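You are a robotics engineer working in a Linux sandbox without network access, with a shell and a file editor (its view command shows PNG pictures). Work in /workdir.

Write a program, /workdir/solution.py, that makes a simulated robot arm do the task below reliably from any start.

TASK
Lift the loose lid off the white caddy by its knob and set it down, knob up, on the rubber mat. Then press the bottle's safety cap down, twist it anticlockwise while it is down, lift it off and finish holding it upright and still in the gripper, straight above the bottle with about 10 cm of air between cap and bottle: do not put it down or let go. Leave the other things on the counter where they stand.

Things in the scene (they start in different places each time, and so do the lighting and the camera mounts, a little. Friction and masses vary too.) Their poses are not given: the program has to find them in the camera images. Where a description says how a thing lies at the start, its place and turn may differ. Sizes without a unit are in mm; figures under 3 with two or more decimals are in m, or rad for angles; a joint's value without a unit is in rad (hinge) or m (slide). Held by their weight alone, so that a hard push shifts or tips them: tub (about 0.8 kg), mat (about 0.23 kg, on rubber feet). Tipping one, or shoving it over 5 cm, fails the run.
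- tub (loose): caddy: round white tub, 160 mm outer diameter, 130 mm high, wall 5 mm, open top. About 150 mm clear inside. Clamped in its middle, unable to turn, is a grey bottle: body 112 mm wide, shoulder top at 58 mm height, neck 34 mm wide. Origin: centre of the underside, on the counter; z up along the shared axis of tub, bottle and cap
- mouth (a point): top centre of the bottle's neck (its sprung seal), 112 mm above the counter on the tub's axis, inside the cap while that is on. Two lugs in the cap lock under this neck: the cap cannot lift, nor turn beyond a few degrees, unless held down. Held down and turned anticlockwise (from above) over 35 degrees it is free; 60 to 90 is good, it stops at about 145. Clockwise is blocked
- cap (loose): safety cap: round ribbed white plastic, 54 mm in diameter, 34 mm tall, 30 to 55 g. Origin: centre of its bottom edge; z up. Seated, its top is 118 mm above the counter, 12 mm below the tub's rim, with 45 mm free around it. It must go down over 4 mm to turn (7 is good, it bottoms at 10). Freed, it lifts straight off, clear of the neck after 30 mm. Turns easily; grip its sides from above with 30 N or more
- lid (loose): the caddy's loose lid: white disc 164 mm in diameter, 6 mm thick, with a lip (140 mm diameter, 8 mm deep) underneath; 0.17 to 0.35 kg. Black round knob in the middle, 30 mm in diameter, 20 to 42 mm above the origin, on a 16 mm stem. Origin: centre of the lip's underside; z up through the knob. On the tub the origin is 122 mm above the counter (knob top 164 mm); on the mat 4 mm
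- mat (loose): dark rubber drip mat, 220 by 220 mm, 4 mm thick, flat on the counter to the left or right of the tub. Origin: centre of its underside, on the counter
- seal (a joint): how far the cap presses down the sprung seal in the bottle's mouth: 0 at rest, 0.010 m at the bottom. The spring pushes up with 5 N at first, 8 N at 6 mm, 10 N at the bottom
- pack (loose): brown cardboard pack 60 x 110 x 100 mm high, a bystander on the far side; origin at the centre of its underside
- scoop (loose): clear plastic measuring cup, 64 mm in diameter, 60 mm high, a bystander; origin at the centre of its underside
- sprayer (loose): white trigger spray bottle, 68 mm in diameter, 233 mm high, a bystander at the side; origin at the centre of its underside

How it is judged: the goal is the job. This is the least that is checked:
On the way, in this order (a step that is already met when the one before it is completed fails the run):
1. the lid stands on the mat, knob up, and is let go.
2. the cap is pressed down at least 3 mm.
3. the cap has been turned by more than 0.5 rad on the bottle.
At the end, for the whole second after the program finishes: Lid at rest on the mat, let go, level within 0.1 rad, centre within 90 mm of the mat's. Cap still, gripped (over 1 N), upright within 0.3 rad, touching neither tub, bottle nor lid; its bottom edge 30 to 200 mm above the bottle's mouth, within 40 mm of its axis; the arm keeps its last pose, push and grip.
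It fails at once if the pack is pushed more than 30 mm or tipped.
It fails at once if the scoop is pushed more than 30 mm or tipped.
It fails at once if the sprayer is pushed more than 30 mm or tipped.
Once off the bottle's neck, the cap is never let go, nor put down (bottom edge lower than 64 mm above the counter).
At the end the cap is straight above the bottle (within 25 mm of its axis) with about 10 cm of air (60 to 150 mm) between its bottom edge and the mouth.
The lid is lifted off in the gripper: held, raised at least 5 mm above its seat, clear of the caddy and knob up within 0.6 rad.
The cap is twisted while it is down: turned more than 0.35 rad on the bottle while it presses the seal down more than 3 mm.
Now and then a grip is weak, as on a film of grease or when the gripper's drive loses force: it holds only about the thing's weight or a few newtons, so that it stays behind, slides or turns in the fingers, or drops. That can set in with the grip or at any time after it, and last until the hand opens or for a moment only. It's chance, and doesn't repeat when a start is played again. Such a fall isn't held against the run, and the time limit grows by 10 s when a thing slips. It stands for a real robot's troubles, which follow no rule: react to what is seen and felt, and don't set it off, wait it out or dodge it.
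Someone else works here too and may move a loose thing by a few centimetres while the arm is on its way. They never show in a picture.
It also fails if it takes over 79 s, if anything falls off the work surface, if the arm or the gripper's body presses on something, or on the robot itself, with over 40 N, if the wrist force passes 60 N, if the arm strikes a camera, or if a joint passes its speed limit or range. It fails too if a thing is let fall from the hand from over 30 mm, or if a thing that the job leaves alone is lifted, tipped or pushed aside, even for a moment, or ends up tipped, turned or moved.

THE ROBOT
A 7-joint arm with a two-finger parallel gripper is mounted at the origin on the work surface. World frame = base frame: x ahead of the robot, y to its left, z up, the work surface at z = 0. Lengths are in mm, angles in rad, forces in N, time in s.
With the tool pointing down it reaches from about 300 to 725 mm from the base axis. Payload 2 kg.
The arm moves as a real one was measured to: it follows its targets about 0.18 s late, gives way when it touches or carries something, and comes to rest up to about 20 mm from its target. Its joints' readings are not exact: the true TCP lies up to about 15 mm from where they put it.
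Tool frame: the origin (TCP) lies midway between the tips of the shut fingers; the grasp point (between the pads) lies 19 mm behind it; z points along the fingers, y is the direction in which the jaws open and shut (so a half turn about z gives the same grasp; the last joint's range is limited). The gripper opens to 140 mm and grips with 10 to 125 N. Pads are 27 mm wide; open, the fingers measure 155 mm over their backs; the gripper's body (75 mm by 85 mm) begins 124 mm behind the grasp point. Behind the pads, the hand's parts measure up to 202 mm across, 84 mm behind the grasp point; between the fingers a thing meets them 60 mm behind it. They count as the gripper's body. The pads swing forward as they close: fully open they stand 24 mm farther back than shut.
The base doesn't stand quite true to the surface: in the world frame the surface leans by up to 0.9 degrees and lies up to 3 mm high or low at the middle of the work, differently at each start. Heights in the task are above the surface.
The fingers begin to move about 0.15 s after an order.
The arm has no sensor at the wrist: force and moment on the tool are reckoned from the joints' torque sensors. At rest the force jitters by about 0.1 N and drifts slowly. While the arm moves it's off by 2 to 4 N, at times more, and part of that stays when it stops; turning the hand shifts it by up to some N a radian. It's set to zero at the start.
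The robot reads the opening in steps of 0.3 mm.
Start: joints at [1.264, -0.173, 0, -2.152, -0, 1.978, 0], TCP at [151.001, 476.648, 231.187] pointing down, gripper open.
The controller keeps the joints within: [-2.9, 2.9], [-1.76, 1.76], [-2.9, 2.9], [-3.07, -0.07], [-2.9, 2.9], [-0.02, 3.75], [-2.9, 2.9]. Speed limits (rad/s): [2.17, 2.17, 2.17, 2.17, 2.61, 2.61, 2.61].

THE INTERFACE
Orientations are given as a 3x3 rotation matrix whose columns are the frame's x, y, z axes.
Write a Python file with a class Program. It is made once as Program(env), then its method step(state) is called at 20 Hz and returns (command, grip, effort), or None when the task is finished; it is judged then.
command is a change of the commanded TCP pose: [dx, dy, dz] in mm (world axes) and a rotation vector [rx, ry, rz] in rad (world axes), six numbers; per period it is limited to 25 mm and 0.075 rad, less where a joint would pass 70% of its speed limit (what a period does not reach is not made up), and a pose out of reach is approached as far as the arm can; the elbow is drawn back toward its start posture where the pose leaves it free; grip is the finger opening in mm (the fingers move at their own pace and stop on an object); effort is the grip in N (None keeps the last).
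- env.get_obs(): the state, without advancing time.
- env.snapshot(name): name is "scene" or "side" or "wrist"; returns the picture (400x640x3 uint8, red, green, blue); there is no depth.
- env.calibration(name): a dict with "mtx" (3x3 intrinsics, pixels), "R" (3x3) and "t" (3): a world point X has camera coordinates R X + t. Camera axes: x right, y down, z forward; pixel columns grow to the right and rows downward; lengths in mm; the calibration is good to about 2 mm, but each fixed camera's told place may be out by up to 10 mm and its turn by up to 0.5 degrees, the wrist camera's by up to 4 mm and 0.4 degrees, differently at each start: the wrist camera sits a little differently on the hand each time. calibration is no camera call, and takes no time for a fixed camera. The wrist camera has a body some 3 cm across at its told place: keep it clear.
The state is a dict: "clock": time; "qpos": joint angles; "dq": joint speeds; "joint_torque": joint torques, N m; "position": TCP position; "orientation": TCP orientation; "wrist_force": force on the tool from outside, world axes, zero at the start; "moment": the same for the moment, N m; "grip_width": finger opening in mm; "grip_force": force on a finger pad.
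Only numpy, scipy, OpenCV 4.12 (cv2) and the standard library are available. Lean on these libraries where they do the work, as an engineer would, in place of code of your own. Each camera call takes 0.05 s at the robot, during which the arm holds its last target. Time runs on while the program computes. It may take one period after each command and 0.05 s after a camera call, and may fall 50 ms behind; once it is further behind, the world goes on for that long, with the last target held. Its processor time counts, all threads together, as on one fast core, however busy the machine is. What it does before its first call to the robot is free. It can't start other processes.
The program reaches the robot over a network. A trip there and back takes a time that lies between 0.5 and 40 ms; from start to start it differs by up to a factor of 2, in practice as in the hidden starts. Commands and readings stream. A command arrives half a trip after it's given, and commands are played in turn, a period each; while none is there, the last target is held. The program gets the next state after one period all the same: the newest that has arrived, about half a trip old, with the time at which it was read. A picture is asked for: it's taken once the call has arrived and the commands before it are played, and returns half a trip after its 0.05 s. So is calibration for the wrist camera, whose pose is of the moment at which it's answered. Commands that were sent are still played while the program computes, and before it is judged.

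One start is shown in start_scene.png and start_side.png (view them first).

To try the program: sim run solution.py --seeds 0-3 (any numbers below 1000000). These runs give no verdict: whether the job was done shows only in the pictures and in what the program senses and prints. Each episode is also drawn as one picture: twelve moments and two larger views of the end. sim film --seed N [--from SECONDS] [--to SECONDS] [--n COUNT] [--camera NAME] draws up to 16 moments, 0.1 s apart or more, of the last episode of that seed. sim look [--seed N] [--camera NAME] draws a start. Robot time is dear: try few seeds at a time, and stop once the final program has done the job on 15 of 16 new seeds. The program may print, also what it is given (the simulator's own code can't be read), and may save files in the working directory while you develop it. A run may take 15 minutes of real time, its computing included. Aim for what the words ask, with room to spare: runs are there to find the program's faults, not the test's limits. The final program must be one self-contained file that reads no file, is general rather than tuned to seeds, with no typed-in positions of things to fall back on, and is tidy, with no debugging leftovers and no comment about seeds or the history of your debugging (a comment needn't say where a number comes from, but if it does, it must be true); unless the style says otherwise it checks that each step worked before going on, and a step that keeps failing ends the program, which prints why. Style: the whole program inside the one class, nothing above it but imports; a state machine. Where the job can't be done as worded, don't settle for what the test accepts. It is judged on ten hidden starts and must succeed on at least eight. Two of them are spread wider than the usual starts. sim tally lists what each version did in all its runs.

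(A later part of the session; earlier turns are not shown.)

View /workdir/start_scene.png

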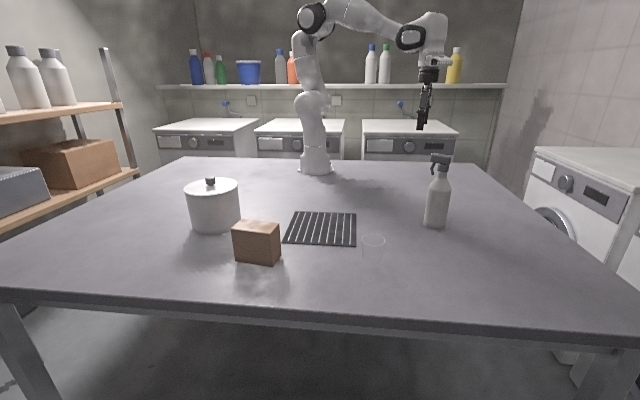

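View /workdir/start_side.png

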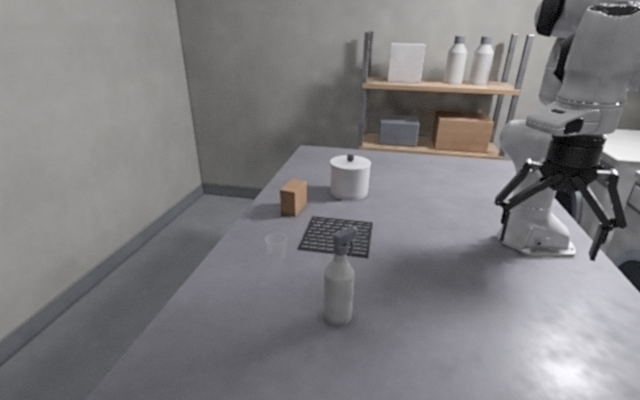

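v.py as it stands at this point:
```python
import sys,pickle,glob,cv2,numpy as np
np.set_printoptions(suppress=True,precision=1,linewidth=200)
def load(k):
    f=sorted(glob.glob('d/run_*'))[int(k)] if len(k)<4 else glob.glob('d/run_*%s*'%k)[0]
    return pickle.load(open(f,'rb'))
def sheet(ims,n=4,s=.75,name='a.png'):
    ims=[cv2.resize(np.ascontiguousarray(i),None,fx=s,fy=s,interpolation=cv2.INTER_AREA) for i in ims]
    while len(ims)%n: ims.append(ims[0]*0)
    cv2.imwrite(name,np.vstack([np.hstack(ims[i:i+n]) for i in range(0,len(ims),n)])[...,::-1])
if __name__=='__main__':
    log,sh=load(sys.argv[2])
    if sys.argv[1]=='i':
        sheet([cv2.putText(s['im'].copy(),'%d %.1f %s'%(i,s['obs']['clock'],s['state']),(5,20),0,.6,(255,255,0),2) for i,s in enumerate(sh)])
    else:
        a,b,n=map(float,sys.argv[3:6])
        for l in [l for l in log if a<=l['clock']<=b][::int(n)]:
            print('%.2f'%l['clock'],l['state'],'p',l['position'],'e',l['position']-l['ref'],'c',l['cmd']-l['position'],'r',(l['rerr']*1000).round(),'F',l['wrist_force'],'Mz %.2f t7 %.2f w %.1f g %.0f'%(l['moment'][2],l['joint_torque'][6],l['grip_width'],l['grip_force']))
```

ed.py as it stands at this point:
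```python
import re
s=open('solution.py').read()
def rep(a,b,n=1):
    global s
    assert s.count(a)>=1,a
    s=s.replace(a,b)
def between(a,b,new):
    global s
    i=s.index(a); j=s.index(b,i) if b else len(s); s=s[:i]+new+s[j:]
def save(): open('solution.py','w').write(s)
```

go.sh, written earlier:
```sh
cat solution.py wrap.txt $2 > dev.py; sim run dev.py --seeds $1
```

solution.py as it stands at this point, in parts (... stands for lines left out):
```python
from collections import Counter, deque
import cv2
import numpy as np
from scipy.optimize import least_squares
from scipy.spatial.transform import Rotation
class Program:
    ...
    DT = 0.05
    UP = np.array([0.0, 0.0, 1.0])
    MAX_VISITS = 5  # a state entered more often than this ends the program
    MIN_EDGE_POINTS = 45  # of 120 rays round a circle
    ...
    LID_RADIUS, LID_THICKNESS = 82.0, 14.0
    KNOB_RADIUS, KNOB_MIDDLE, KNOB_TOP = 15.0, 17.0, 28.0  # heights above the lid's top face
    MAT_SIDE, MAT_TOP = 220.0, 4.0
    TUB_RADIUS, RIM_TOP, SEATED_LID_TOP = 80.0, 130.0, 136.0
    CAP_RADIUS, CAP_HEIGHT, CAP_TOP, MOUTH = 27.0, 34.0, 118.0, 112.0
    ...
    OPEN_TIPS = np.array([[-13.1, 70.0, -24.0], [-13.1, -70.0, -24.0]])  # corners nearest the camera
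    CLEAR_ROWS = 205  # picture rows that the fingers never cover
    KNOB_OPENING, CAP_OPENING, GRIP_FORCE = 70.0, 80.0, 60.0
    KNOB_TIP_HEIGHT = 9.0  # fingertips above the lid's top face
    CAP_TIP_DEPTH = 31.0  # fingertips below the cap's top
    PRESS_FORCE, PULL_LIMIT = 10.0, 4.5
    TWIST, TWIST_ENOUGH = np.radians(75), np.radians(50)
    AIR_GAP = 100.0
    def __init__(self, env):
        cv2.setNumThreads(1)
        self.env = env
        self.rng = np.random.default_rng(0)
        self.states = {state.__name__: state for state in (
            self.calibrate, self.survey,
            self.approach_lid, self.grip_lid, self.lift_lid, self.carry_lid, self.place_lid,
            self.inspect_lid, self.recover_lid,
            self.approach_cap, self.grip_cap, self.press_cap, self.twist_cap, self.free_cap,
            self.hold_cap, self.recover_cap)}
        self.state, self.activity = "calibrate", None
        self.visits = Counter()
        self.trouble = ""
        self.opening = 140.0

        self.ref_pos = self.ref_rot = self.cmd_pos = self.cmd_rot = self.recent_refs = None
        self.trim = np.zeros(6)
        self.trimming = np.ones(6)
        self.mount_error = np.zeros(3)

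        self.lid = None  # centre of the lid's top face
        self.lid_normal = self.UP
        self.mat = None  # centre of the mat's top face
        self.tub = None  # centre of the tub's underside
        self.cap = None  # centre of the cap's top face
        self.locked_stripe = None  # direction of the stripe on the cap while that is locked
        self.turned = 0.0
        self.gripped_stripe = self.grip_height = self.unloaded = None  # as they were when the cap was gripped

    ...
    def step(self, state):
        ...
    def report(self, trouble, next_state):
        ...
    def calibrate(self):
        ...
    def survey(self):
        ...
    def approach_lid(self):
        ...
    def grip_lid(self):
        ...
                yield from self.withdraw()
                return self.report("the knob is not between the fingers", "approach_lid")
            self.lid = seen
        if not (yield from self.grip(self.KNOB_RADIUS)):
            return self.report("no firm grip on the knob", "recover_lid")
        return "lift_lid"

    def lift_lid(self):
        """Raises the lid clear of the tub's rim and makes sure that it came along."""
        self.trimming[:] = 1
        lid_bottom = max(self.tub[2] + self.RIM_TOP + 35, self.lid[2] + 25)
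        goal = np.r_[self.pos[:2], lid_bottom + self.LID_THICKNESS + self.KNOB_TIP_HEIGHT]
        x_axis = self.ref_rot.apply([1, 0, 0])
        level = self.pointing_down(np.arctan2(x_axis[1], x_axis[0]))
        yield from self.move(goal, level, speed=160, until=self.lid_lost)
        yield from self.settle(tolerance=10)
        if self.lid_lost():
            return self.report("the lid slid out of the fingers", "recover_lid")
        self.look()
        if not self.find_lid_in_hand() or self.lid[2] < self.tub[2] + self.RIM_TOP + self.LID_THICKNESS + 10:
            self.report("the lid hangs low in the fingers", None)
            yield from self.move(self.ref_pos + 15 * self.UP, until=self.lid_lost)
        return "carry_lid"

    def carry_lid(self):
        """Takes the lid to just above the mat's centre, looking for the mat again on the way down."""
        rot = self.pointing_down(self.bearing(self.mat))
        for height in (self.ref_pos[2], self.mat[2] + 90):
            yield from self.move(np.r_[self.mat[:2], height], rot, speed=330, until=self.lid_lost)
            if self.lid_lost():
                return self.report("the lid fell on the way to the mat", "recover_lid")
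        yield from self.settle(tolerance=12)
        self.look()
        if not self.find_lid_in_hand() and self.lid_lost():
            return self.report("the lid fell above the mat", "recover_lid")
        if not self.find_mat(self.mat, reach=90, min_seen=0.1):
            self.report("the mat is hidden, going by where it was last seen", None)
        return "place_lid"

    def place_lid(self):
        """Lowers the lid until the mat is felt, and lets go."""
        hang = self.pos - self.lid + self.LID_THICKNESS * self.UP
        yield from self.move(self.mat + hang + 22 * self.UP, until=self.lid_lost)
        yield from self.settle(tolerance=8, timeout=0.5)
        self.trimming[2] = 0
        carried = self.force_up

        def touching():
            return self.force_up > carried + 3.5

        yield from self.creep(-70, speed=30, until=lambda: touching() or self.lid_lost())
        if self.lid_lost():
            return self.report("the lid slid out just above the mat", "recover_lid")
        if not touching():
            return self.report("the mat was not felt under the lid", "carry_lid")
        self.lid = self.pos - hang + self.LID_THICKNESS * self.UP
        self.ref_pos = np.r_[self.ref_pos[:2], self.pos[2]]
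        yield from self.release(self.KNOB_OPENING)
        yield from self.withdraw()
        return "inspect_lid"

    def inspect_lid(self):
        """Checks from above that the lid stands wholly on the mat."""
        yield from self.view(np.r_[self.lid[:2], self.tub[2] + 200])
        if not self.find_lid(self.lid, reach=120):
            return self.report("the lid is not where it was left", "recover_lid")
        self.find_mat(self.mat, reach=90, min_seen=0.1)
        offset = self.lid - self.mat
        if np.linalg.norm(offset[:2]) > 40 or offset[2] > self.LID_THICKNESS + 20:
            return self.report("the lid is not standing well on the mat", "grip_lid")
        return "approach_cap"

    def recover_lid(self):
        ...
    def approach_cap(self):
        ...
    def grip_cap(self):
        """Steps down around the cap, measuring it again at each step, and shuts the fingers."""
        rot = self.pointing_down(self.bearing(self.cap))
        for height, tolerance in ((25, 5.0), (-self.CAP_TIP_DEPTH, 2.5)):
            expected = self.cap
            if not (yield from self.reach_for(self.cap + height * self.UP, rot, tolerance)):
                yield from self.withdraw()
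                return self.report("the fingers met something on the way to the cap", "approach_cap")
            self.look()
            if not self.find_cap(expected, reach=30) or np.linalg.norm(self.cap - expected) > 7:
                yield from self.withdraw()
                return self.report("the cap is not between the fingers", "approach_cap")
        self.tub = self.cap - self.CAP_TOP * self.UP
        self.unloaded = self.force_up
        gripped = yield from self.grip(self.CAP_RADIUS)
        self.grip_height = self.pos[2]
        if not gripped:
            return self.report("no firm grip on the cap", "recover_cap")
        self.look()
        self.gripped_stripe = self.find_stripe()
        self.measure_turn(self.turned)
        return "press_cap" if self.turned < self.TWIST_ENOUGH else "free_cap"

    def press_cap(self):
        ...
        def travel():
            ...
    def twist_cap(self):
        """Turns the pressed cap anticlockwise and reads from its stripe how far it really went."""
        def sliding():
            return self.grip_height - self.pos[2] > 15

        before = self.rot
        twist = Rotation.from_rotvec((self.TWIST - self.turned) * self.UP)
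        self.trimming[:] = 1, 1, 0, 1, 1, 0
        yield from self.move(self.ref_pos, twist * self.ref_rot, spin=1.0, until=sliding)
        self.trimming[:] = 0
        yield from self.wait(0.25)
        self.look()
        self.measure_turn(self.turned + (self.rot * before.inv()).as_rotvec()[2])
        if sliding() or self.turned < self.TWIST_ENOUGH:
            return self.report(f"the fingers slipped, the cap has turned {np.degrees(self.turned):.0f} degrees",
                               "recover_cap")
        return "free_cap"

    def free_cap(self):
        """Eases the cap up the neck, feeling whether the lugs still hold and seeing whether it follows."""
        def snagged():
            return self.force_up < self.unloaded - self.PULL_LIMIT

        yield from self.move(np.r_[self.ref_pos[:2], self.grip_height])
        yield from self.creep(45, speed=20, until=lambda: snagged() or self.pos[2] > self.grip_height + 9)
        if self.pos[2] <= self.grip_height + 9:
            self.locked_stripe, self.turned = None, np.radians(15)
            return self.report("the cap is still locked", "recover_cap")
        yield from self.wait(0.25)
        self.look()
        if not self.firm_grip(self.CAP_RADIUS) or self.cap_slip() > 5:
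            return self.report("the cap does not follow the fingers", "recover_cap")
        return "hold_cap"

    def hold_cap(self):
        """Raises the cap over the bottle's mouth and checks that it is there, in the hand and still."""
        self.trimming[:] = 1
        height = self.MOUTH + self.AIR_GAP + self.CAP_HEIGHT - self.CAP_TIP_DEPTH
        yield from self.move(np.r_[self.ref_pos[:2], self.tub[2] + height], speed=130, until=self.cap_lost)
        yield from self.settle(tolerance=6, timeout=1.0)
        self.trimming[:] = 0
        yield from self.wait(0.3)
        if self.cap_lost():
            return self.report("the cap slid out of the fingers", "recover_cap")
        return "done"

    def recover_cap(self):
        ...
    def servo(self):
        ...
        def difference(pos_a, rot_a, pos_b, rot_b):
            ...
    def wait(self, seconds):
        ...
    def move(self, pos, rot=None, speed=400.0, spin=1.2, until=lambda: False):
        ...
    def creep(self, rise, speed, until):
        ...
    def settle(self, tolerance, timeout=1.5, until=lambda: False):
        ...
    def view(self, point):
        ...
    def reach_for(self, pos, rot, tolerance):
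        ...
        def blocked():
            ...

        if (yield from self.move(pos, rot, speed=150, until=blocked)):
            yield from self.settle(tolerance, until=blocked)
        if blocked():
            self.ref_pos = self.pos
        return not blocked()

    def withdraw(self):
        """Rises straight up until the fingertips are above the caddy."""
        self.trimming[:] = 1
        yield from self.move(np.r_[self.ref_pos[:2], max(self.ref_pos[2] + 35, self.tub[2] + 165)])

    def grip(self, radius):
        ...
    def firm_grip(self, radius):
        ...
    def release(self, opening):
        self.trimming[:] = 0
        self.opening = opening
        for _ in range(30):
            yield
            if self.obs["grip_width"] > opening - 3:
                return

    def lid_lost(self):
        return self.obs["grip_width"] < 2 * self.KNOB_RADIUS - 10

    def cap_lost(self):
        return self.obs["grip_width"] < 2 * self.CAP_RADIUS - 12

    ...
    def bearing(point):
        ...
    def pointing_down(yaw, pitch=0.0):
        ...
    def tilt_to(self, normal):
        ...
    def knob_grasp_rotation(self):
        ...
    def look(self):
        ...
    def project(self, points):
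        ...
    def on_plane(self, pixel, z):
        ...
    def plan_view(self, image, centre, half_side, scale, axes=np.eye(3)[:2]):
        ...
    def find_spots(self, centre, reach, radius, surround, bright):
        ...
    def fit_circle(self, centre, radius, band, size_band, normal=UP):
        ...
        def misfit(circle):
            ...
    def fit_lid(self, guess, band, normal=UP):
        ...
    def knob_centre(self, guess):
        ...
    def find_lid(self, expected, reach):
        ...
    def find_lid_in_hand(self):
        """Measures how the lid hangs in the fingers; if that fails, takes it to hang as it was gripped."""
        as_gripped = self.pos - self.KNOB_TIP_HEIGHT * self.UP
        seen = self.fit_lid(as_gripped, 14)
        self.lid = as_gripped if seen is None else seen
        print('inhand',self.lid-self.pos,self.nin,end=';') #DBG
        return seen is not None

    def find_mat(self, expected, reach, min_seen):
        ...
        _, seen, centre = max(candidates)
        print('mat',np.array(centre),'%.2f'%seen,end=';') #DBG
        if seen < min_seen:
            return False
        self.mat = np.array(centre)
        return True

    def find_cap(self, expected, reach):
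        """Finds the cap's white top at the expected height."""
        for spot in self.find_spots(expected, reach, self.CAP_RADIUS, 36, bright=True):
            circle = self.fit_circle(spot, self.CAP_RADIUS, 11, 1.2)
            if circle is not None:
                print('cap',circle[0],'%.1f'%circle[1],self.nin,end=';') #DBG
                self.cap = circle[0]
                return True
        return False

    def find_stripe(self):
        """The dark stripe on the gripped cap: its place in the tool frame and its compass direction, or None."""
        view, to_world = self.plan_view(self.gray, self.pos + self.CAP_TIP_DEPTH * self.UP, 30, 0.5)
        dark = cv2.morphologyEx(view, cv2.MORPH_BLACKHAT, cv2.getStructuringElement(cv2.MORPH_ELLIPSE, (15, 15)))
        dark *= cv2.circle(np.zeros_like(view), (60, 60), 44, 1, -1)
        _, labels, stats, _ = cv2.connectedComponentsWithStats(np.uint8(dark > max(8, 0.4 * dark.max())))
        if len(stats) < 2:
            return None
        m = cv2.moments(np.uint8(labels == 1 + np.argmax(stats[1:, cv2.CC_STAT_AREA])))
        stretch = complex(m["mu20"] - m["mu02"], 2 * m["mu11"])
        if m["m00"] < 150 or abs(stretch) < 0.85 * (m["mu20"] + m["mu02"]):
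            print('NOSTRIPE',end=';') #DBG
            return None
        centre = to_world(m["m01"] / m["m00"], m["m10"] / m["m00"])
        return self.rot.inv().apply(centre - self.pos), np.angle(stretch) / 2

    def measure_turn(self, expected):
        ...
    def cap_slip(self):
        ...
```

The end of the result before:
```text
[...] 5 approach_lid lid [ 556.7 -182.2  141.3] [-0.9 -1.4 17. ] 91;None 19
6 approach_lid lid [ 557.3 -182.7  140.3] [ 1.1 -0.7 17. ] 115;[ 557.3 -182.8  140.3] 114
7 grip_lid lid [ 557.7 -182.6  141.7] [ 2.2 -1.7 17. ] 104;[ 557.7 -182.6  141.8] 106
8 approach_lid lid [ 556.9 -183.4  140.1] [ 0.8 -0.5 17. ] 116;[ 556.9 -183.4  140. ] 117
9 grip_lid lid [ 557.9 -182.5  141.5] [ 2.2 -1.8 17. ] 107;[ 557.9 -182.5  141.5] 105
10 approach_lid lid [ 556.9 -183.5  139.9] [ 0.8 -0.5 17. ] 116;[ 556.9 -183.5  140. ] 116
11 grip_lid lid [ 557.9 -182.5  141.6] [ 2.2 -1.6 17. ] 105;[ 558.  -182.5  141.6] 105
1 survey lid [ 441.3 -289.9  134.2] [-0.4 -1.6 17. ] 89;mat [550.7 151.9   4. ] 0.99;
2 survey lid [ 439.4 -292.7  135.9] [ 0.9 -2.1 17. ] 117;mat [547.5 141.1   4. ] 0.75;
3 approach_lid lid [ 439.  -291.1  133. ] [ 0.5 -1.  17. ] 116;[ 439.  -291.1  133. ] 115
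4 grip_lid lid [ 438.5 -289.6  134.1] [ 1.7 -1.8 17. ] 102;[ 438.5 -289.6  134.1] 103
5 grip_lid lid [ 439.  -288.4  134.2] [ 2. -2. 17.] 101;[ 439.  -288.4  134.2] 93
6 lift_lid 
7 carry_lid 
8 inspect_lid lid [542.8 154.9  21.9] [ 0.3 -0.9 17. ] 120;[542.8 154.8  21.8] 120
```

```bash
cd /workdir; sh go.sh 1,4,7,8,9,10 | grep -v drawn
```

```text
seed 1: ran (45.15 s, 0.06 s of it while the program computed)
  peaks (forces smoothed over 0.04 s; joint_speed as a share of its limit): {'wrist_N': 14.12, 'joint_speed': 0.36}
  printed:
    /workdir/d/run_1799216441370.pkl
    0.0 calibrate | 1.3 survey | lid [ 559.8 -184.   147.8] [ 0.5 -1.5 17. ] 117;mat [595.6 265.1   4. ] 0.98;5.2 approach_lid | lid [ 556.2 -184.1  140.2] [ 0.9 -0.5 17. ] 115;8.6 grip_lid | trk [ 557.6 -182.4  142.1] 106;trk [ 556.7 -181.1  142.2] 99;12.9 lift_lid | inhand [ -0.8  -0.6 -10.2] 94;14.2 carry_lid | inhand [ -0.   -1.  -10.2] 99;mat [583.6 281.1   8.2] 0.21;18.7 place_lid | 22.3 inspect_lid | lid [587.6 277.7  22.4] [ 0.7 -0.4 17. ] 120;mat [586.9 272.8   8.2] 0.32;23.5 approach_cap | cap [ 555.8 -183.3  122.2] 27.0 120;27.6 grip_cap | cap [ 556.8 -181.5  122.2] 27.1 118;cap [ 550.6 -176.9  122.2] 25.9 66;31.0 s: the cap is not between the fingers
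    31.0 approach_cap | cap [ 556.3 -182.8  122.2] 26.9 120;32.2 grip_cap | cap [ 557.1 -181.8  122.2] 27.1 114;cap [ 556.9 -180.   122.2] 27.0 112;turned 0 exp 0 [  1.9  -2.7 -31. ];35.5 press_cap | 37.0 twist_cap | turned 75 exp 73 [  1.9  -3.1 -31. ];39.8 free_cap | slip 2.8;41.8 hold_cap | Job done.
    43.8 done | 
seed 4: ran (40.09 s, 0.06 s of it while the program computed)
  peaks (forces smoothed over 0.04 s; joint_speed as a share of its limit): {'wrist_N': 14.34, 'joint_speed': 0.37}
  printed:
    /workdir/d/run_1799216441461.pkl
    0.0 calibrate | 1.3 survey | lid [600.7 125.2 142.9] [ 1.8  0.7 17. ] 111;mat [ 556.5 -286.4    4. ] 1.00;5.2 approach_lid | lid [595.6 131.  141.7] [ 2.4  0.7 17. ] 117;7.4 grip_lid | trk [596.5 132.5 144.1] 100;trk [594.9 133.1 144.2] 99;11.9 lift_lid | inhand [ -0.7  -0.4 -10.7] 89;13.1 carry_lid | inhand [ -0.5   0.6 -10.2] 87;mat [ 541.6 -273.     9.7] 0.25;17.5 place_lid | 20.9 inspect_lid | lid [ 539.8 -278.    26.6] [ 2.7 -0.  17. ] 120;mat [ 541.3 -277.     9.7] 0.28;22.1 approach_cap | cap [594.8 131.8 123.7] 27.0 120;25.8 grip_cap | cap [595.1 133.3 123.7] 27.3 112;cap [593.3 134.4 123.7] 27.3 106;turned 0 exp 0 [  0.9   3.9 -31. ];30.4 press_cap | 32.0 twist_cap | turned 74 exp 74 [  1.1   3.9 -31. ];34.8 free_cap | slip 2.6;36.7 hold_cap | Job done.
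    38.8 done | 
seed 7: ran (45.35 s, 0.07 s of it while the program computed)
  peaks (forces smoothed over 0.04 s; joint_speed as a share of its limit): {'wrist_N': 12.97, 'joint_speed': 0.36}
  printed:
    /workdir/d/run_1799216441468.pkl
    0.0 calibrate | 1.3 survey | lid [ 536.  -221.6  141.6] [ 0.5 -0.7 17. ] 116;mat [589.7 163.3   4. ] 1.00;5.2 approach_lid | lid [ 530.8 -222.1  135.7] [ 0.6 -0.4 17. ] 115;8.7 grip_lid | trk [ 532.3 -220.8  138.1] 103;trk [ 531.3 -219.3  137.7] 98;13.0 lift_lid | inhand [ -1.    0.1 -10.9] 94;14.3 carry_lid | inhand [ -0.5  -0.8 -10.2] 95;mat [577.1 170.2   3.7] 0.23;18.3 place_lid | 21.6 inspect_lid | lid [579.9 166.6  24.1] [-0.  -0.4 17. ] 120;mat [581.4 166.5   3.7] 0.29;22.9 approach_cap | cap [ 531.  -221.3  117.7] 27.0 120;26.6 grip_cap | cap [ 532.2 -220.   117.7] 27.2 116;cap [ 532.  -218.2  117.7] 27.2 115;29.8 s: no firm grip on the cap
    29.8 recover_cap | 31.2 approach_cap | cap [ 531.5 -222.2  117.7] 27.0 120;32.4 grip_cap | cap [ 532.3 -221.3  117.7] 27.2 116;cap [ 532.  -219.6  117.7] 27.2 116;turned 0 exp 0 [  5.2   1.6 -31. ];35.7 press_cap | 37.2 twist_cap | turned 74 exp 73 [  5.    1.5 -31. ];40.0 free_cap | slip -0.1;42.0 hold_cap | Job done.
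    44.0 done | 
seed 8: ran (38.29 s, 0.06 s of it while the program computed)
  peaks (forces smoothed over 0.04 s; joint_speed as a share of its limit): {'wrist_N': 13.1, 'joint_speed': 0.37}; upsets: ['mat was moved 16 mm at 14.1 s']
  printed:
    /workdir/d/run_1799216441444.pkl
    0.0 calibrate | 1.3 survey | lid [457.8 155.  136. ] [ 0.7  2.2 17. ] 118;mat [ 525.4 -316.6    4. ] 1.00;5.2 approach_lid | lid [453.4 159.4 138.9] [ 1.1  0.4 17. ] 116;7.0 grip_lid | trk [453.  159.8 140.8] 103;trk [452.8 160.6 141. ] 94;10.5 lift_lid | inhand [-0.2 -0.6 -9. ] 92;11.7 carry_lid | inhand [ 0.2 -0.1 -8.9] 99;mat [ 526.8 -300.6    6.9] 0.22;16.6 place_lid | 20.2 inspect_lid | lid [ 525.5 -305.1   23. ] [ 1.9 -0.  17. ] 120;mat [ 526.5 -304.6    6.9] 0.32;21.4 approach_cap | cap [453.8 158.5 120.9] 27.0 120;25.4 grip_cap | cap [454.1 160.4 120.9] 27.2 115;cap [452.7 161.5 120.9] 27.2 109;turned 0 exp 0 [  5.1  -0.9 -31. ];28.7 press_cap | 30.2 twist_cap | turned 74 exp 74 [  5.2  -0.9 -31. ];33.0 free_cap | slip -0.4;34.9 hold_cap | Job done.
    37.0 done | 
seed 9: ran (37.9 s, 0.05 s of it while the program computed)
  peaks (forces smoothed over 0.04 s; joint_speed as a share of its limit): {'wrist_N': 15.62, 'joint_speed': 0.41}; upsets: ['mat was moved 22 mm at 15.8 s']
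  printed:
    /workdir/d/run_1799216467546.pkl
    0.0 calibrate | 1.3 survey | lid [ 612.8 -214.3  147.3] [ 1.8 -1.2 17. ] 111;mat [638.  75.   4.] 0.90;5.2 approach_lid | lid [ 611.5 -213.9  140.2] [ 1.5 -0.1 17. ] 111;8.7 grip_lid | trk [ 611.5 -212.3  141.8] 103;trk [ 611.2 -211.2  142.4] 100;13.1 lift_lid | inhand [-0.9 -0.7 -9.6] 94;14.3 carry_lid | inhand [ 0.3 -1.  -9.6] 95;mat [614.4  70.8   8.2] 0.27;17.2 place_lid | 21.3 inspect_lid | lid [614.1  66.1  20.8] [ 1.3  0.1 17. ] 120;mat [615.1  66.9   8.2] 0.28;22.5 approach_cap | cap [ 611.4 -213.1  122.2] 27.1 120;24.6 grip_cap | cap [ 611.8 -213.   122.2] 27.2 109;cap [ 612.3 -211.3  122.2] 27.3 110;turned 0 exp 0 [  3.5  -3.  -31. ];28.0 press_cap | 29.6 twist_cap | turned 74 exp 73 [  3.7  -3.3 -31. ];32.4 free_cap | slip 1.9;34.5 hold_cap | Job done.
    36.6 done | 
seed 10: ran (37.96 s, 0.06 s of it while the program computed)
  peaks (forces smoothed over 0.04 s; joint_speed as a share of its limit): {'wrist_N': 13.23, 'joint_speed': 0.37}
  printed:
    /workdir/d/run_1799216468538.pkl
    0.0 calibrate | 1.3 survey | lid [523.5  53.2 141.5] [ 2.4  0.9 17. ] 117;mat [ 467.8 -343.3    4. ] 0.96;5.2 approach_lid | lid [521.1  58.2 141.5] [ 1.1  0.2 17. ] 116;7.1 grip_lid | trk [520.   59.4 142.7] 101;trk [520.2  60.7 143.2] 101;10.5 lift_lid | inhand [-0.1 -0.6 -9. ] 91;11.9 carry_lid | inhand [-0.3 -0.1 -9.4] 92;mat [ 453.9 -333.6    9.5] 0.26;16.6 place_lid | 20.2 inspect_lid | lid [ 452.6 -340.    22.9] [ 1.7 -0.1 17. ] 120;mat [ 454.6 -337.5    9.5] 0.32;21.4 approach_cap | cap [519.2  58.7 123.5] 27.0 120;25.1 grip_cap | cap [519.7  60.4 123.5] 27.1 114;cap [518.6  62.  123.5] 27.0 114;turned 0 exp 0 [  3.6   3.7 -31. ];28.4 press_cap | 29.9 twist_cap | turned 75 exp 74 [  3.7   3.5 -31. ];32.6 free_cap | slip 0.9;34.6 hold_cap | Job done.
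    36.6 done | 
6 run
```

```bash
cd /workdir; python3 v.py l 1468 28.8 30.3 1 | cut -c1-50,130-; python3 v.py l 2662 32.6 34 1| cut -c1-50,130-; python3 v.py l 1370 36.8 43 3; python3 -c "
from v import *
log,sh=load('1370')
S=[s for s in sh if 'cap' in s['state']]
log,sh=load('1461')
S+=[s for s in sh if 'cap' in s['state']][-3:]
sheet([s['im'][100:340,160:440] for s in S],4,1.7)"
```

View /workdir/a.png

```text
28.82 grip_cap p [ 529.4 -219.2  104.9] e [-2.8  0 w 79.9 g 0
28.87 grip_cap p [ 529.5 -219.1   98.7] e [-2.7  0 w 79.9 g 0
28.92 grip_cap p [ 529.7 -219.    93.7] e [-2.5  1 w 79.9 g 0
28.97 grip_cap p [ 529.8 -219.    89.9] e [-2.4  1 w 79.9 g 0
29.02 grip_cap p [ 530.  -218.9   87.2] e [-2.2  1 w 79.9 g 0
29.07 grip_cap p [ 530.1 -218.9   85.7] e [-2.1  1 w 79.9 g 0
29.12 grip_cap p [ 530.3 -218.9   85. ] e [-1.9  1 w 79.9 g 0
29.23 grip_cap p [ 530.9 -219.1   85. ] e [-1.3  0 w 79.9 g 0
29.28 grip_cap p [ 531.1 -219.2   85.1] e [-1.1  0 w 79.9 g 0
29.33 grip_cap p [ 531.1 -219.3   85.1] e [-1.1  0 w 79.9 g 0
29.38 grip_cap p [ 531.2 -219.4   85.1] e [-1.   0 w 71.9 g 0
29.43 grip_cap p [ 531.2 -219.4   85.1] e [-1.   0 w 59.7 g 0
29.48 grip_cap p [ 531.5 -219.3   85.3] e [-0.7  0 w 51.5 g 59
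29.53 grip_cap p [ 531.8 -219.3   85.6] e [-0.5  0 w 51.5 g 60
29.58 grip_cap p [ 531.8 -219.2   85.6] e [-0.4  0 w 51.5 g 60
29.63 grip_cap p [ 531.8 -219.2   85.6] e [-0.4  0 w 51.5 g 60
29.68 grip_cap p [ 531.8 -219.2   85.6] e [-0.4  0 w 51.5 g 59
29.73 grip_cap p [ 531.9 -219.2   85.7] e [-0.3  0 w 52.1 g 33
29.78 recover_cap p [ 531.9 -219.1   85.6] e [0. 053.5 g 6
29.83 recover_cap p [ 531.9 -219.1   85.6] e [-0.  w 53.8 g 4
29.88 recover_cap p [ 531.9 -219.1   85.6] e [-0.  w 53.8 g 3
29.93 recover_cap p [ 531.9 -219.1   85.6] e [ 0.  w 53.8 g 3
29.98 recover_cap p [ 531.9 -219.1   85.6] e [-0.  w 53.8 g 3
30.03 recover_cap p [ 531.9 -219.1   85.6] e [ 0.  w 53.8 g 3
30.08 recover_cap p [ 531.9 -219.2   85.6] e [-0.  w 53.8 g 3
30.13 recover_cap p [ 531.9 -219.1   85.6] e [-0.  w 53.8 g 3
30.18 recover_cap p [ 531.9 -219.1   85.6] e [-0.  w 53.8 g 3
30.23 recover_cap p [ 531.9 -219.1   85.6] e [-0.  w 61.7 g 0
30.28 recover_cap p [ 531.9 -219.1   85.6] e [ 0. .12 w 73.9 g 0
32.62 grip_cap p [509.1 175.6  91.8] e [-2.6  0.1  g 0
32.67 grip_cap p [509.3 175.6  91.2] e [-2.4  0.1  g 0
32.72 grip_cap p [509.5 175.6  91.1] e [-2.2  0.1  g 0
32.77 grip_cap p [509.9 175.7  91.2] e [-1.8  0.2  g 0
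32.88 grip_cap p [510.3 175.9  91.3] e [-1.3  0.4  g 0
32.93 grip_cap p [510.4 176.   91.3] e [-1.3  0.5  g 0
32.98 grip_cap p [510.5 176.1  91.4] e [-1.2  0.6  g 0
33.03 grip_cap p [510.5 176.1  91.4] e [-1.2  0.6  g 0
33.08 grip_cap p [510.5 176.1  91.4] e [-1.2  0.6  g 0
33.13 grip_cap p [510.6 176.2  91.5] e [-1.1  0.8  g 59
33.18 grip_cap p [510.9 176.4  91.9] e [-0.8  0.9  g 60
33.23 grip_cap p [511.  176.4  92. ] e [-0.7  0.9  g 60
33.28 grip_cap p [511.1 176.4  92. ] e [-0.6  0.9  g 59
33.33 grip_cap p [511.1 176.3  92. ] e [-0.6  0.9  g 32
33.38 grip_cap p [511.1 176.3  91.9] e [-0.6  0.8  g 6
33.43 recover_cap p [511.1 176.2  92. ] e [0. 0. 0 g 2
33.48 recover_cap p [511.1 176.2  91.9] e [ 0. -0.5.1 g 2
33.53 recover_cap p [511.1 176.2  91.9] e [-0. -0.5.1 g 2
33.58 recover_cap p [511.1 176.2  91.9] e [-0.  0.5.1 g 2
33.63 recover_cap p [511.1 176.2  91.9] e [-0.  0.5.1 g 2
33.68 recover_cap p [511.1 176.3  91.9] e [-0.   0w 55.1 g 2
33.73 recover_cap p [511.1 176.2  91.9] e [-0.  0.5.1 g 2
33.78 recover_cap p [511.1 176.2  91.9] e [-0.  0.5.1 g 2
33.83 recover_cap p [511.1 176.2  91.9] e [-0.  0.5.1 g 2
33.88 recover_cap p [511.1 176.2  91.9] e [-0.  0.3.0 g 0
33.93 recover_cap p [511.  176.3  91.9] e [-0.1  0w 75.2 g 0
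33.98 recover_cap p [511.  176.4  91.9] e [-0.1  09.9 g 0
36.80 press_cap p [ 556.8 -180.9   80.1] e [ 0.1  0.2 22.5] c [  5.   -4.5 -21.9] r [ 2.  2. -2.] F [-10.1   2.1   9.9] Mz -0.24 t7 0.11 w 51.8 g 61
36.95 press_cap p [ 557.3 -181.    79.6] e [ 0.5  0.  22. ] c [  4.6  -4.4 -21.4] r [ 2.  3. -1.] F [-11.1   1.9  13.2] Mz -0.27 t7 0.05 w 51.8 g 61
37.10 twist_cap p [ 557.4 -181.    79.6] e [ 0.7 -0.  22. ] c [  4.4  -4.4 -21.4] r [ 2.  4. -1.] F [-11.1   1.9  13.2] Mz -0.28 t7 0.08 w 51.8 g 61
37.25 twist_cap p [ 557.4 -181.    79.6] e [ 0.7  0.  22. ] c [  4.3  -4.4 -21.4] r [ 2.  4. 10.] F [-11.    1.9  13.1] Mz -0.28 t7 0.07 w 51.8 g 61
37.40 twist_cap p [ 557.5 -181.    79.6] e [ 0.7  0.  22. ] c [  4.2  -4.4 -21.4] r [ 2.  4. 40.] F [-11.1   1.6  13.1] Mz -0.27 t7 -0.32 w 51.8 g 61
37.55 twist_cap p [ 557.5 -181.    79.6] e [ 0.7  0.1 22. ] c [  4.1  -4.4 -21.4] r [ 3.  4. 92.] F [-10.8   1.3  13. ] Mz -0.33 t7 -0.74 w 51.8 g 61
37.70 twist_cap p [ 557.9 -181.    79.6] e [ 1.2  0.1 22. ] c [  3.5  -4.4 -21.4] r [  3.   5. 141.] F [-10.    1.4  11.9] Mz -0.28 t7 -0.62 w 51.8 g 61
37.85 twist_cap p [ 558.6 -180.8   79.6] e [ 1.9  0.2 22. ] c [  2.3  -4.6 -21.4] r [  3.   7. 186.] F [-9.8  1.9 11.5] Mz -0.24 t7 -0.62 w 51.8 g 61
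38.00 twist_cap p [ 559.3 -180.6   79.6] e [ 2.5  0.4 22. ] c [  0.8  -4.8 -21.4] r [  2.   9. 224.] F [-8.2  1.5 11.4] Mz -0.20 t7 -0.54 w 51.8 g 61
38.15 twist_cap p [ 559.8 -180.2   79.6] e [ 3.   0.8 22. ] c [ -0.6  -5.2 -21.5] r [  1.  10. 252.] F [-7.1  1.7 11.6] Mz -0.12 t7 -0.44 w 51.8 g 61
38.30 twist_cap p [ 559.9 -179.8   79.6] e [ 3.2  1.2 22. ] c [ -1.9  -5.9 -21.5] r [  1.  10. 268.] F [-5.   0.1 11. ] Mz -0.18 t7 -0.47 w 51.8 g 61
38.45 twist_cap p [ 560.  -179.8   79.7] e [ 3.2  1.3 22.1] c [ -3.1  -6.3 -21.5] r [  1.  10. 271.] F [-8.1  0.5 12.3] Mz -0.22 t7 -0.53 w 51.8 g 61
38.60 twist_cap p [ 559.8 -180.2   79.7] e [ 3.1  0.8 22.1] c [ -4.   -6.  -21.5] r [  2.  10. 261.] F [-7.2  1.8 12.5] Mz -0.04 t7 -0.33 w 51.8 g 61
38.75 twist_cap p [ 559.8 -180.4   79.7] e [ 3.   0.6 22.1] c [ -5.   -5.9 -21.5] r [  2.  10. 236.] F [-4.9  1.8 12.7] Mz 0.03 t7 -0.26 w 51.8 g 61
38.90 twist_cap p [ 559.9 -180.1   79.7] e [ 3.1  1.  22.1] c [ -6.2  -6.4 -21.5] r [  1.  10. 201.] F [-4.8  1.5 12.8] Mz -0.01 t7 -0.31 w 51.8 g 61
39.05 twist_cap p [ 559.8 -179.7   79.7] e [ 3.   1.3 22.1] c [ -7.1  -7.  -21.5] r [  1.  10. 159.] F [-3.6  1.4 12.8] Mz -0.02 t7 -0.36 w 51.8 g 61
39.20 twist_cap p [ 559.6 -179.5   79.6] e [ 2.8  1.5 22.1] c [ -7.9  -7.6 -21.5] r [  1.   9. 115.] F [-3.2  2.2 13.6] Mz 0.02 t7 -0.24 w 51.8 g 61
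39.35 twist_cap p [ 559.2 -179.5   79.6] e [ 2.5  1.5 22. ] c [ -8.5  -8.  -21.5] r [ 2.  8. 75.] F [-2.4  2.  13.7] Mz -0.01 t7 -0.32 w 51.8 g 62
39.50 twist_cap p [ 559.  -179.5   79.6] e [ 2.3  1.5 22. ] c [ -9.   -8.4 -21.5] r [ 2.  7. 45.] F [-2.6  1.8 13.4] Mz 0.02 t7 -0.28 w 51.8 g 61
39.65 twist_cap p [ 558.9 -179.6   79.6] e [ 2.2  1.5 22. ] c [ -8.9  -8.4 -21.5] r [ 2.  7. 31.] F [-1.7  1.7 13.1] Mz 0.02 t7 -0.31 w 51.8 g 61
39.80 free_cap p [ 558.9 -179.6   79.6] e [ 2.1  1.5 21.8] c [ -8.9  -8.4 -21.3] r [ 2.  7. 26.] F [-1.9  1.8 12.9] Mz 0.03 t7 -0.37 w 51.8 g 61
40.02 free_cap p [ 558.9 -179.6   79.6] e [ 2.1  1.5 13.7] c [ -8.9  -8.4 -13.1] r [ 2.  7. 25.] F [-1.9  1.8 12.7] Mz 0.01 t7 -0.30 w 51.8 g 61
40.17 free_cap p [ 558.9 -179.6   79.9] e [ 2.1  1.4 -1.8] c [-8.9 -8.4  2.4] r [ 2.  6. 23.] F [-0.9  1.6  8.9] Mz 0.03 t7 -0.26 w 51.8 g 61
40.33 free_cap p [ 558.7 -179.8   83.6] e [ 2.   1.2 -6.2] c [-8.7 -8.2  6.8] r [ 0. -1. 22.] F [-1.6  2.9  5.6] Mz 0.07 t7 -0.24 w 51.8 g 61
40.48 free_cap p [ 558.5 -180.1   90. ] e [ 1.7  1.  -2.1] c [-8.5 -7.9  2.6] r [-1. -8. 20.] F [-0.7  1.8  0.9] Mz 0.08 t7 -0.22 w 51.8 g 60
40.62 free_cap p [ 555.6 -182.4   90. ] e [-1.2 -1.3 -5.1] c [-5.5 -5.6  5.7] r [ -2. -14.  21.] F [0.7 2.4 0.7] Mz 0.01 t7 -0.29 w 51.8 g 60
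40.77 free_cap p [ 555.3 -182.9   90. ] e [-1.5 -1.8 -8.1] c [-5.3 -5.1  8.6] r [ -2. -15.  20.] F [0.4 1.4 0.3] Mz 0.04 t7 -0.28 w 51.8 g 60
40.92 free_cap p [ 555.  -182.7   90.3] e [ -1.8  -1.7 -10.8] c [-5.  -5.3 11.4] r [ -2. -17.  20.] F [ 0.7  1.5 -0.3] Mz 0.02 t7 -0.31 w 51.8 g 60
41.08 free_cap p [ 554.6 -182.6   91.2] e [ -2.1  -1.6 -12.9] c [-4.6 -5.4 13.4] r [ -2. -19.  19.] F [ 0.4  1.4 -0.7] Mz 0.02 t7 -0.30 w 51.8 g 60
41.23 free_cap p [ 554.7 -182.7   93.3] e [ -2.1  -1.7 -13.8] c [-4.7 -5.2 14.4] r [ -1. -21.  19.] F [ 0.3  1.2 -0.8] Mz 0.01 t7 -0.28 w 51.8 g 60
41.38 free_cap p [ 554.9 -182.9   96.3] e [ -1.9  -1.9 -13.8] c [-4.9 -5.1 14.4] r [ -1. -22.  18.] F [-0.3  1.2 -0.7] Mz 0.03 t7 -0.32 w 51.8 g 60
41.52 free_cap p [ 554.9 -183.1   99.5] e [ -1.8  -2.  -12.6] c [-4.9 -4.9 13.1] r [  0. -22.  18.] F [-0.8  1.8 -0.8] Mz 0.08 t7 -0.21 w 51.8 g 60
41.67 free_cap p [ 555.  -183.3  102.6] e [-1.8 -2.2 -9.5] c [-4.9 -4.7 10.1] r [  1. -22.  17.] F [-1.1  1.2 -0.6] Mz 0.07 t7 -0.22 w 51.8 g 60
41.89 hold_cap p [ 553.9 -185.6  104.4] e [-2.9 -4.6 -7.9] c [-3.3 -1.5 10.4] r [  3. -22.  19.] F [-1.4 -0.2 -0.2] Mz 0.07 t7 -0.24 w 51.8 g 60
42.04 hold_cap p [ 553.6 -186.7  104.7] e [ -3.2  -5.6 -10.9] c [-1.9  1.6 16.2] r [  3. -22.  17.] F [-1.2  0.6 -0.5] Mz 0.10 t7 -0.19 w 51.8 g 60
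42.19 hold_cap p [ 554.9 -186.2  107.5] e [ -1.9  -5.2 -16.6] c [-2.4  3.3 23.6] r [  5. -17.  11.] F [-1.6 -0.3 -0.4] Mz 0.08 t7 -0.24 w 51.8 g 60
42.34 hold_cap p [ 556.4 -185.1  114.5] e [ -0.4  -4.  -23.6] c [-3.8  3.8 31.3] r [  8. -10.   4.] F [-0.9 -0.2 -1.2] Mz 0.04 t7 -0.32 w 51.8 g 60
42.49 hold_cap p [ 556.  -183.8  126.2] e [ -0.8  -2.8 -29.8] c [-3.3  3.7 38. ] r [11. -6. -1.] F [-1.3  0.5 -2.3] Mz 0.10 t7 -0.26 w 51.8 g 60
42.64 hold_cap p [ 555.2 -183.1  142.9] e [ -1.6  -2.1 -32.4] c [-2.2  3.7 41. ] r [11. -4. -3.] F [-1.7  0.2 -1.3] Mz 0.10 t7 -0.28 w 51.8 g 60
42.79 hold_cap p [ 554.9 -182.5  162.9] e [ -1.9  -1.5 -30.3] c [-1.3  3.6 39.2] r [ 9. -2. -2.] F [-1.2 -2.1 -2.4] Mz -0.08 t7 -0.40 w 51.8 g 60
42.94 hold_cap p [ 555.  -182.1  183.3] e [ -1.8  -1.1 -23.9] c [-0.9  3.5 33.1] r [ 6.  0. -2.] F [-1.3 -0.  -1. ] Mz 0.06 t7 -0.28 w 51.8 g 60
```

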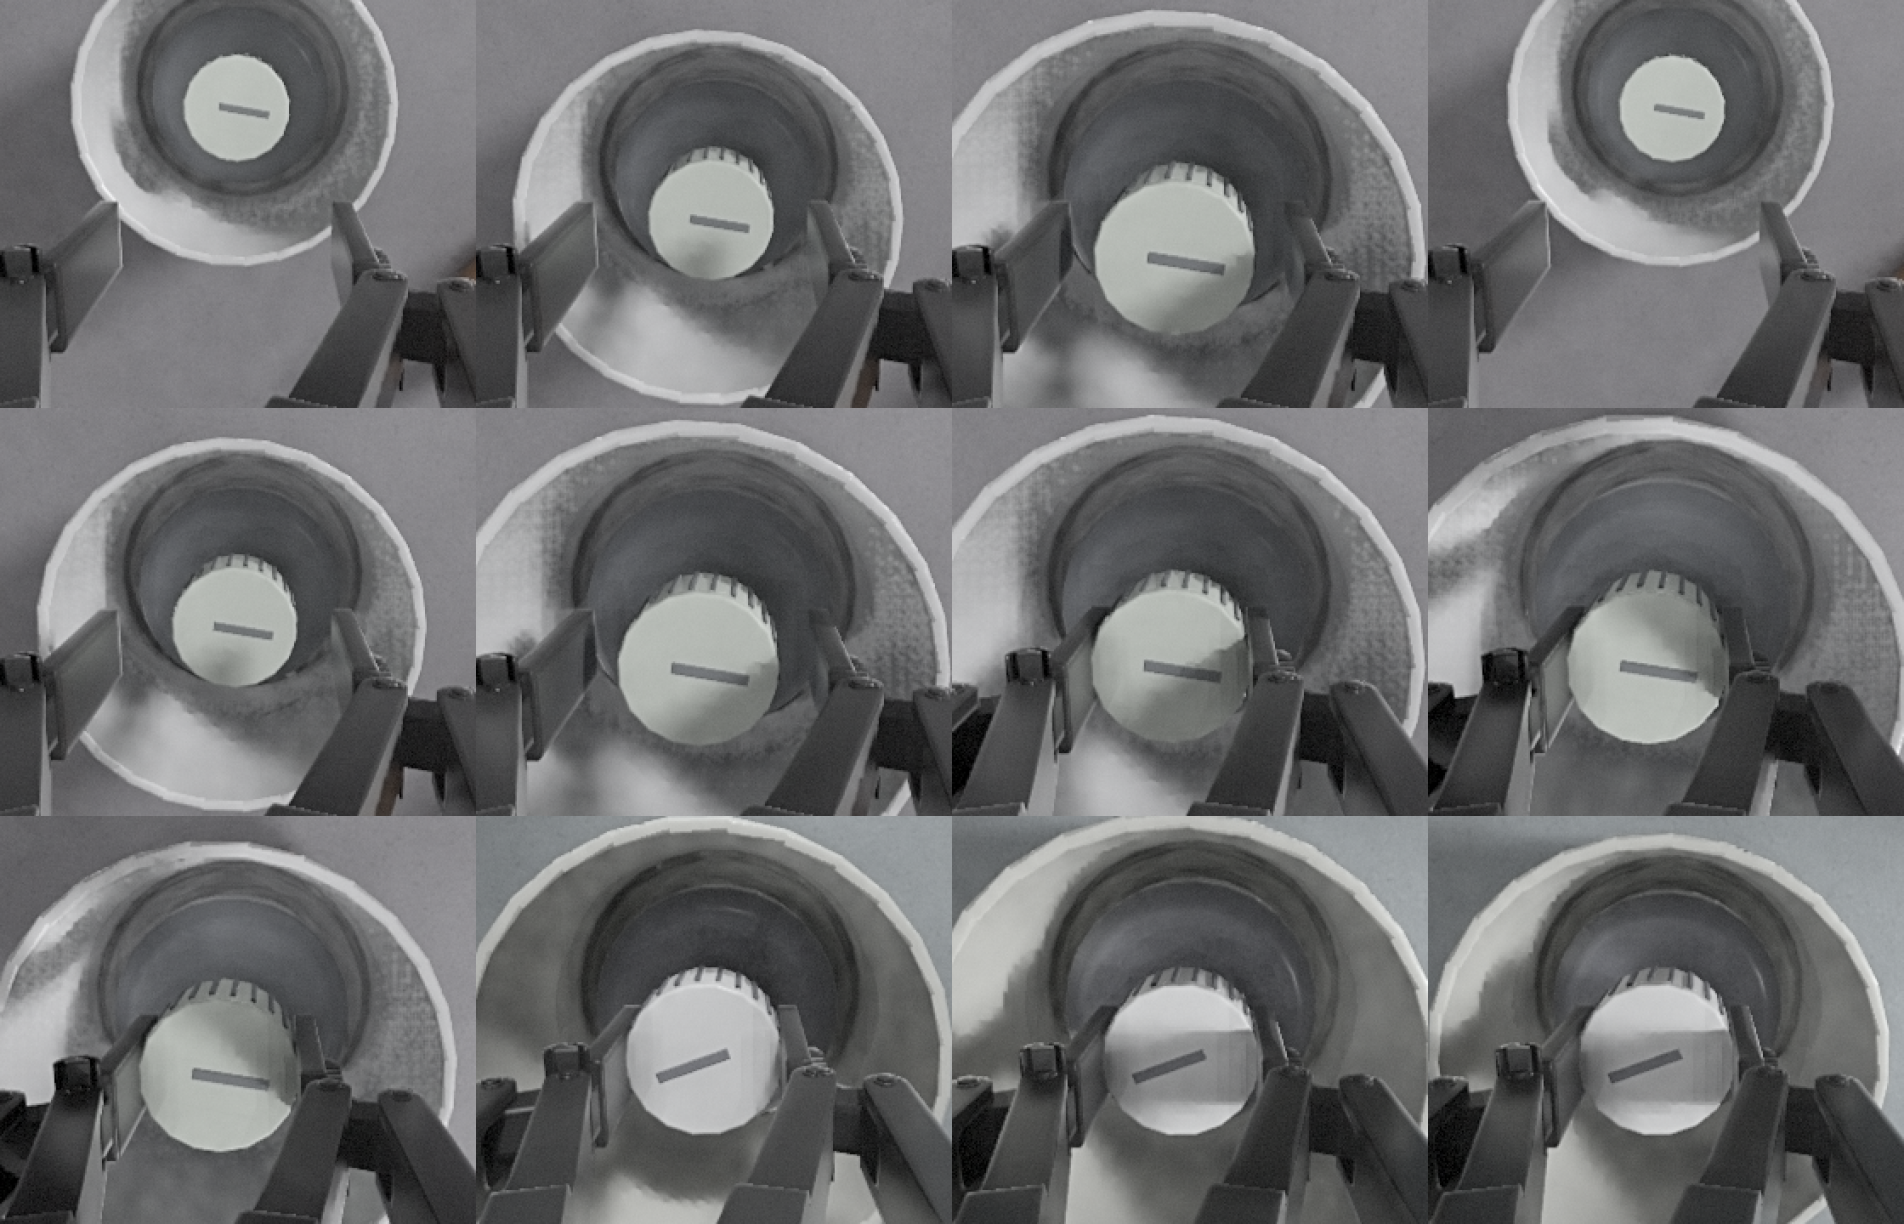

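```bash
cd /workdir; python3 - <<'E'
from ed import *
rep("""            expected = self.cap
            if not (yield from self.reach_for(self.cap""","""            if not (yield from self.reach_for(self.cap""")
rep("""            if not self.find_cap(expected, reach=30) or np.linalg.norm(self.cap - expected) > 7:
                yield from self.withdraw()
                return self.report("the cap is not between the fingers", "approach_cap")
""","""            seen = self.fit_cap(self.cap)
            if seen is None or np.linalg.norm(seen - self.cap) > 7:
                yield from self.withdraw()
                return self.report("the cap is not between the fingers", "approach_cap")
            self.cap = seen
""")
between("    def find_cap(self","    def find_stripe",'''    def fit_cap(self, guess):
        """The centre of the cap's white top, at the height of `guess`, or None."""
        circle = self.fit_circle(guess, self.CAP_RADIUS, 11, 1.2)
        print('cap',circle and (circle[0],round(circle[1],1)),self.nin,end=';') #DBG
        return None if circle is None else circle[0]

    def find_cap(self, expected, reach):
        for spot in self.find_spots(expected, reach, self.CAP_RADIUS, 36, bright=True):
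            seen = self.fit_cap(spot)
            if seen is not None:
                self.cap = seen
                return True
        return False

''')
rep("self.cap_slip() > 5","self.cap_slip() > 7")
rep("""        self.trimming[:] = 1, 1, 0, 1, 1, 0
""","""        resting_trim = self.trim.copy()
        self.trimming[:] = 1, 1, 0, 1, 1, 0
""")
rep("""        self.trimming[:] = 0
        yield from self.wait(0.25)
""","""        self.trim, self.trimming[:] = resting_trim, 0
        yield from self.wait(0.25)
""")
between("    def lift_lid(self","    def inspect_lid",'''    def lift_lid(self):
        """Raises the lid clear of the tub's rim and makes sure that it came along, firmly held."""
        self.trimming[:] = 1
        self.pickup = self.ref_pos
        lid_top = max(self.tub[2] + self.RIM_TOP + self.LID_THICKNESS + 35, self.lid[2] + 40)
        level = self.pointing_down(self.bearing(self.ref_rot.apply([1, 0, 0])))
        if (yield from self.move(np.r_[self.pickup[:2], lid_top + self.KNOB_TIP_HEIGHT], level, speed=200,
                                 until=self.lid_loose)):
            yield from self.settle(tolerance=10, until=self.lid_loose)
            self.look()
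            self.find_lid_in_hand()
        if self.lid_loose() or self.pos[2] - self.lid[2] > self.KNOB_TIP_HEIGHT + 8:
            return self.report("the lid is slipping in the fingers", "put_lid_back")
        return "carry_lid"

    def put_lid_back(self):
        """Lowers a loosely held lid to where it was picked up, for a new grip."""
        yield from self.move(np.r_[self.pickup[:2], min(self.pos[2], self.pickup[2] + 20)], until=self.lid_lost)
        yield from self.touch_down(40)
        return "recover_lid"

    def carry_lid(self):
        """Takes the lid to just above the mat's centre, looking for the mat again on the way down."""
        def loose_over_pickup():
            return self.lid_loose() and np.linalg.norm((self.ref_pos - self.pickup)[:2]) < 50

        rot = self.pointing_down(self.bearing(self.mat))
        for height in (self.ref_pos[2], self.mat[2] + 90):
            arrived = yield from self.move(np.r_[self.mat[:2], height], rot, speed=330,
                                           until=lambda: self.lid_lost() or loose_over_pickup())
            if self.lid_lost():
                return self.report("the lid fell on the way to the mat", "recover_lid")
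            if not arrived:
                return self.report("the grip on the lid has weakened", "put_lid_back")
        yield from self.settle(tolerance=12)
        self.look()
        self.find_lid_in_hand()
        if not self.find_mat(self.mat, reach=90, min_seen=0.05):
            self.report("the mat is hidden, going by where it was last seen", None)
        return "place_lid"

    def place_lid(self):
        """Lowers the lid until the mat is felt, and lets go."""
        hang = self.pos - self.lid
        self.lid = self.mat + self.LID_THICKNESS * self.UP
        yield from self.move(self.lid + hang + 20 * self.UP, until=self.lid_lost)
        touched = yield from self.touch_down(70)
        if self.lid_lost():
            return self.report("the lid slid out just above the mat", "recover_lid")
        if not touched:
            return self.report("the mat was not felt under the lid", "failed")
        yield from self.release(self.KNOB_OPENING)
        yield from self.withdraw()
        return "inspect_lid"

''')
rep("""    def withdraw(self):""",'''    def touch_down(self, depth):
        """Lowers the held lid until something carries it; False if nothing did."""
        yield from self.settle(tolerance=8, timeout=0.5, until=self.lid_lost)
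        self.trimming[2] = 0
        carried = self.force_up

        def touching():
            return self.force_up > carried + 3.5

        yield from self.creep(-depth, speed=30, until=lambda: touching() or self.lid_lost())
        self.ref_pos = np.r_[self.ref_pos[:2], self.pos[2]]
        return touching()

    def withdraw(self):''')
rep("""    def lid_lost(self):""","""    def lid_loose(self):
        return not self.firm_grip(self.KNOB_RADIUS)

    def lid_lost(self):""")
rep("self.lift_lid, self.carry_lid, self.place_lid,\n            self.inspect_lid,","self.lift_lid, self.put_lid_back, self.carry_lid,\n            self.place_lid, self.inspect_lid,")
rep("        self.lid_normal = self.UP\n        self.mat","        self.lid_normal = self.UP\n        self.pickup = None  # where the hand took hold of the lid\n        self.mat")
rep("""        print('inhand',self.lid-self.pos,self.nin,end=';') #DBG
        return seen is not None
""","""        print('inhand',self.lid-self.pos,self.nin,end=';') #DBG
""")
save()
E
cat > inj.txt <<'E'
_P2=Program
class Program(_P2):
    t0=None
    def step(s,st):
        r=super().step(st)
        if r is None: return r
        if s.t0 is None and s.state==STATE and COND(s): s.t0=st['clock']; print('INJECT',s.t0)
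        if s.t0 is not None and st['clock']<s.t0+DUR: return r[0],WIDTH,r[2]
        return r
E
inj(){ (cat solution.py wrap.txt; echo "STATE='$2';COND=lambda s:$3;DUR=$4;WIDTH=$5"; cat inj.txt) > dev_$1.py; sim run dev_$1.py --seeds $1; }
declare -f inj > inj.sh
inj 4 carry_lid "np.linalg.norm((s.pos-s.pickup)[:2])>190" 0.3 36; inj 5 carry_lid "np.linalg.norm((s.pos-s.pickup)[:2])>25" 0.3 36
```

```text
seed 4: ran (49.03 s, 0.06 s of it while the program computed)
  peaks (forces smoothed over 0.04 s; joint_speed as a share of its limit): {'wrist_N': 13.19, 'joint_speed': 0.37}
  printed:
    /workdir/d/run_1799216565183.pkl
    0.0 calibrate | 1.3 survey | lid [600.7 125.2 142.9] [ 1.8  0.7 17. ] 111;mat [ 556.5 -286.4    4. ] 1.00;5.2 approach_lid | lid [595.6 131.  141.7] [ 2.4  0.7 17. ] 117;7.4 grip_lid | trk [596.5 132.5 144.1] 100;trk [594.9 133.1 144.2] 99;11.9 lift_lid | inhand [ -0.5  -1.1 -10.4] 88;13.1 carry_lid | INJECT 14.55
    15.2 s: the lid fell on the way to the mat
    15.2 recover_lid | lid [ 535.3 -216.2   23.3] [ 2.  1. 17.] 120;17.6 approach_lid | lid [ 537.2 -213.8   27.3] [ 2.1  0.3 17. ] 117;19.0 grip_lid | trk [ 537.2 -209.7   27.3] 104;trk [ 537.4 -208.5   27.6] 98;22.9 lift_lid | inhand [-2.2 -0.  -6.6] 94;24.6 carry_lid | inhand [-1.2  0.1 -6.4] 91;mat [ 541.6 -273.     9.7] 0.24;26.8 place_lid | 30.1 inspect_lid | lid [ 538.2 -277.6   26.4] [ 2.5  0.4 17. ] 120;mat [ 541.3 -277.     9.7] 0.29;31.3 approach_cap | cap (array([594.8, 131.8, 123.7]), np.float64(27.0)) 120;35.1 grip_cap | cap (array([595. , 133.3, 123.7]), np.float64(27.3)) 113;cap (array([593.3, 134.4, 123.7]), np.float64(27.4)) 112;turned 0 exp 0 [  1.   4. -31.];39.6 press_cap | 41.1 twist_cap | turned 75 exp 75 [  1.1   3.8 -31. ];43.8 free_cap | slip -0.2;45.6 hold_cap | Job done.
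    47.7 done | 
seed 4 drawn, picture: /workdir/pics/film_29_4.png
1 run
seed 5: ran (27.32 s, 0.28 s of it while the program computed)
  peaks (forces smoothed over 0.04 s; joint_speed as a share of its limit): {'wrist_N': 4.89, 'joint_speed': 0.29}
  printed:
    /workdir/d/run_1799216595725.pkl
    0.0 calibrate | 1.3 survey | lid [ 441.3 -289.9  134.2] [-0.4 -1.7 17. ] 89;mat [551.1 152.6   4. ] 0.99;5.2 approach_lid | lid [ 438.2 -290.1  132.6] [ 0.5 -1.1 17. ] 115;8.8 grip_lid | trk [ 438.7 -289.3  134.1] 102;trk [ 438.8 -288.2  134.6] 97;13.2 lift_lid | inhand [-1.1  0.5 -9.6] 90;14.4 carry_lid | INJECT 15.2417
    15.8 s: the lid fell on the way to the mat
    15.8 recover_lid | 25.9 s: the lid is not lying knob up anywhere in sight
    Gave up: the lid is not lying knob up anywhere in sight.
    25.9 failed | 
seed 5 drawn, picture: /workdir/pics/film_30_5.png
1 run
```

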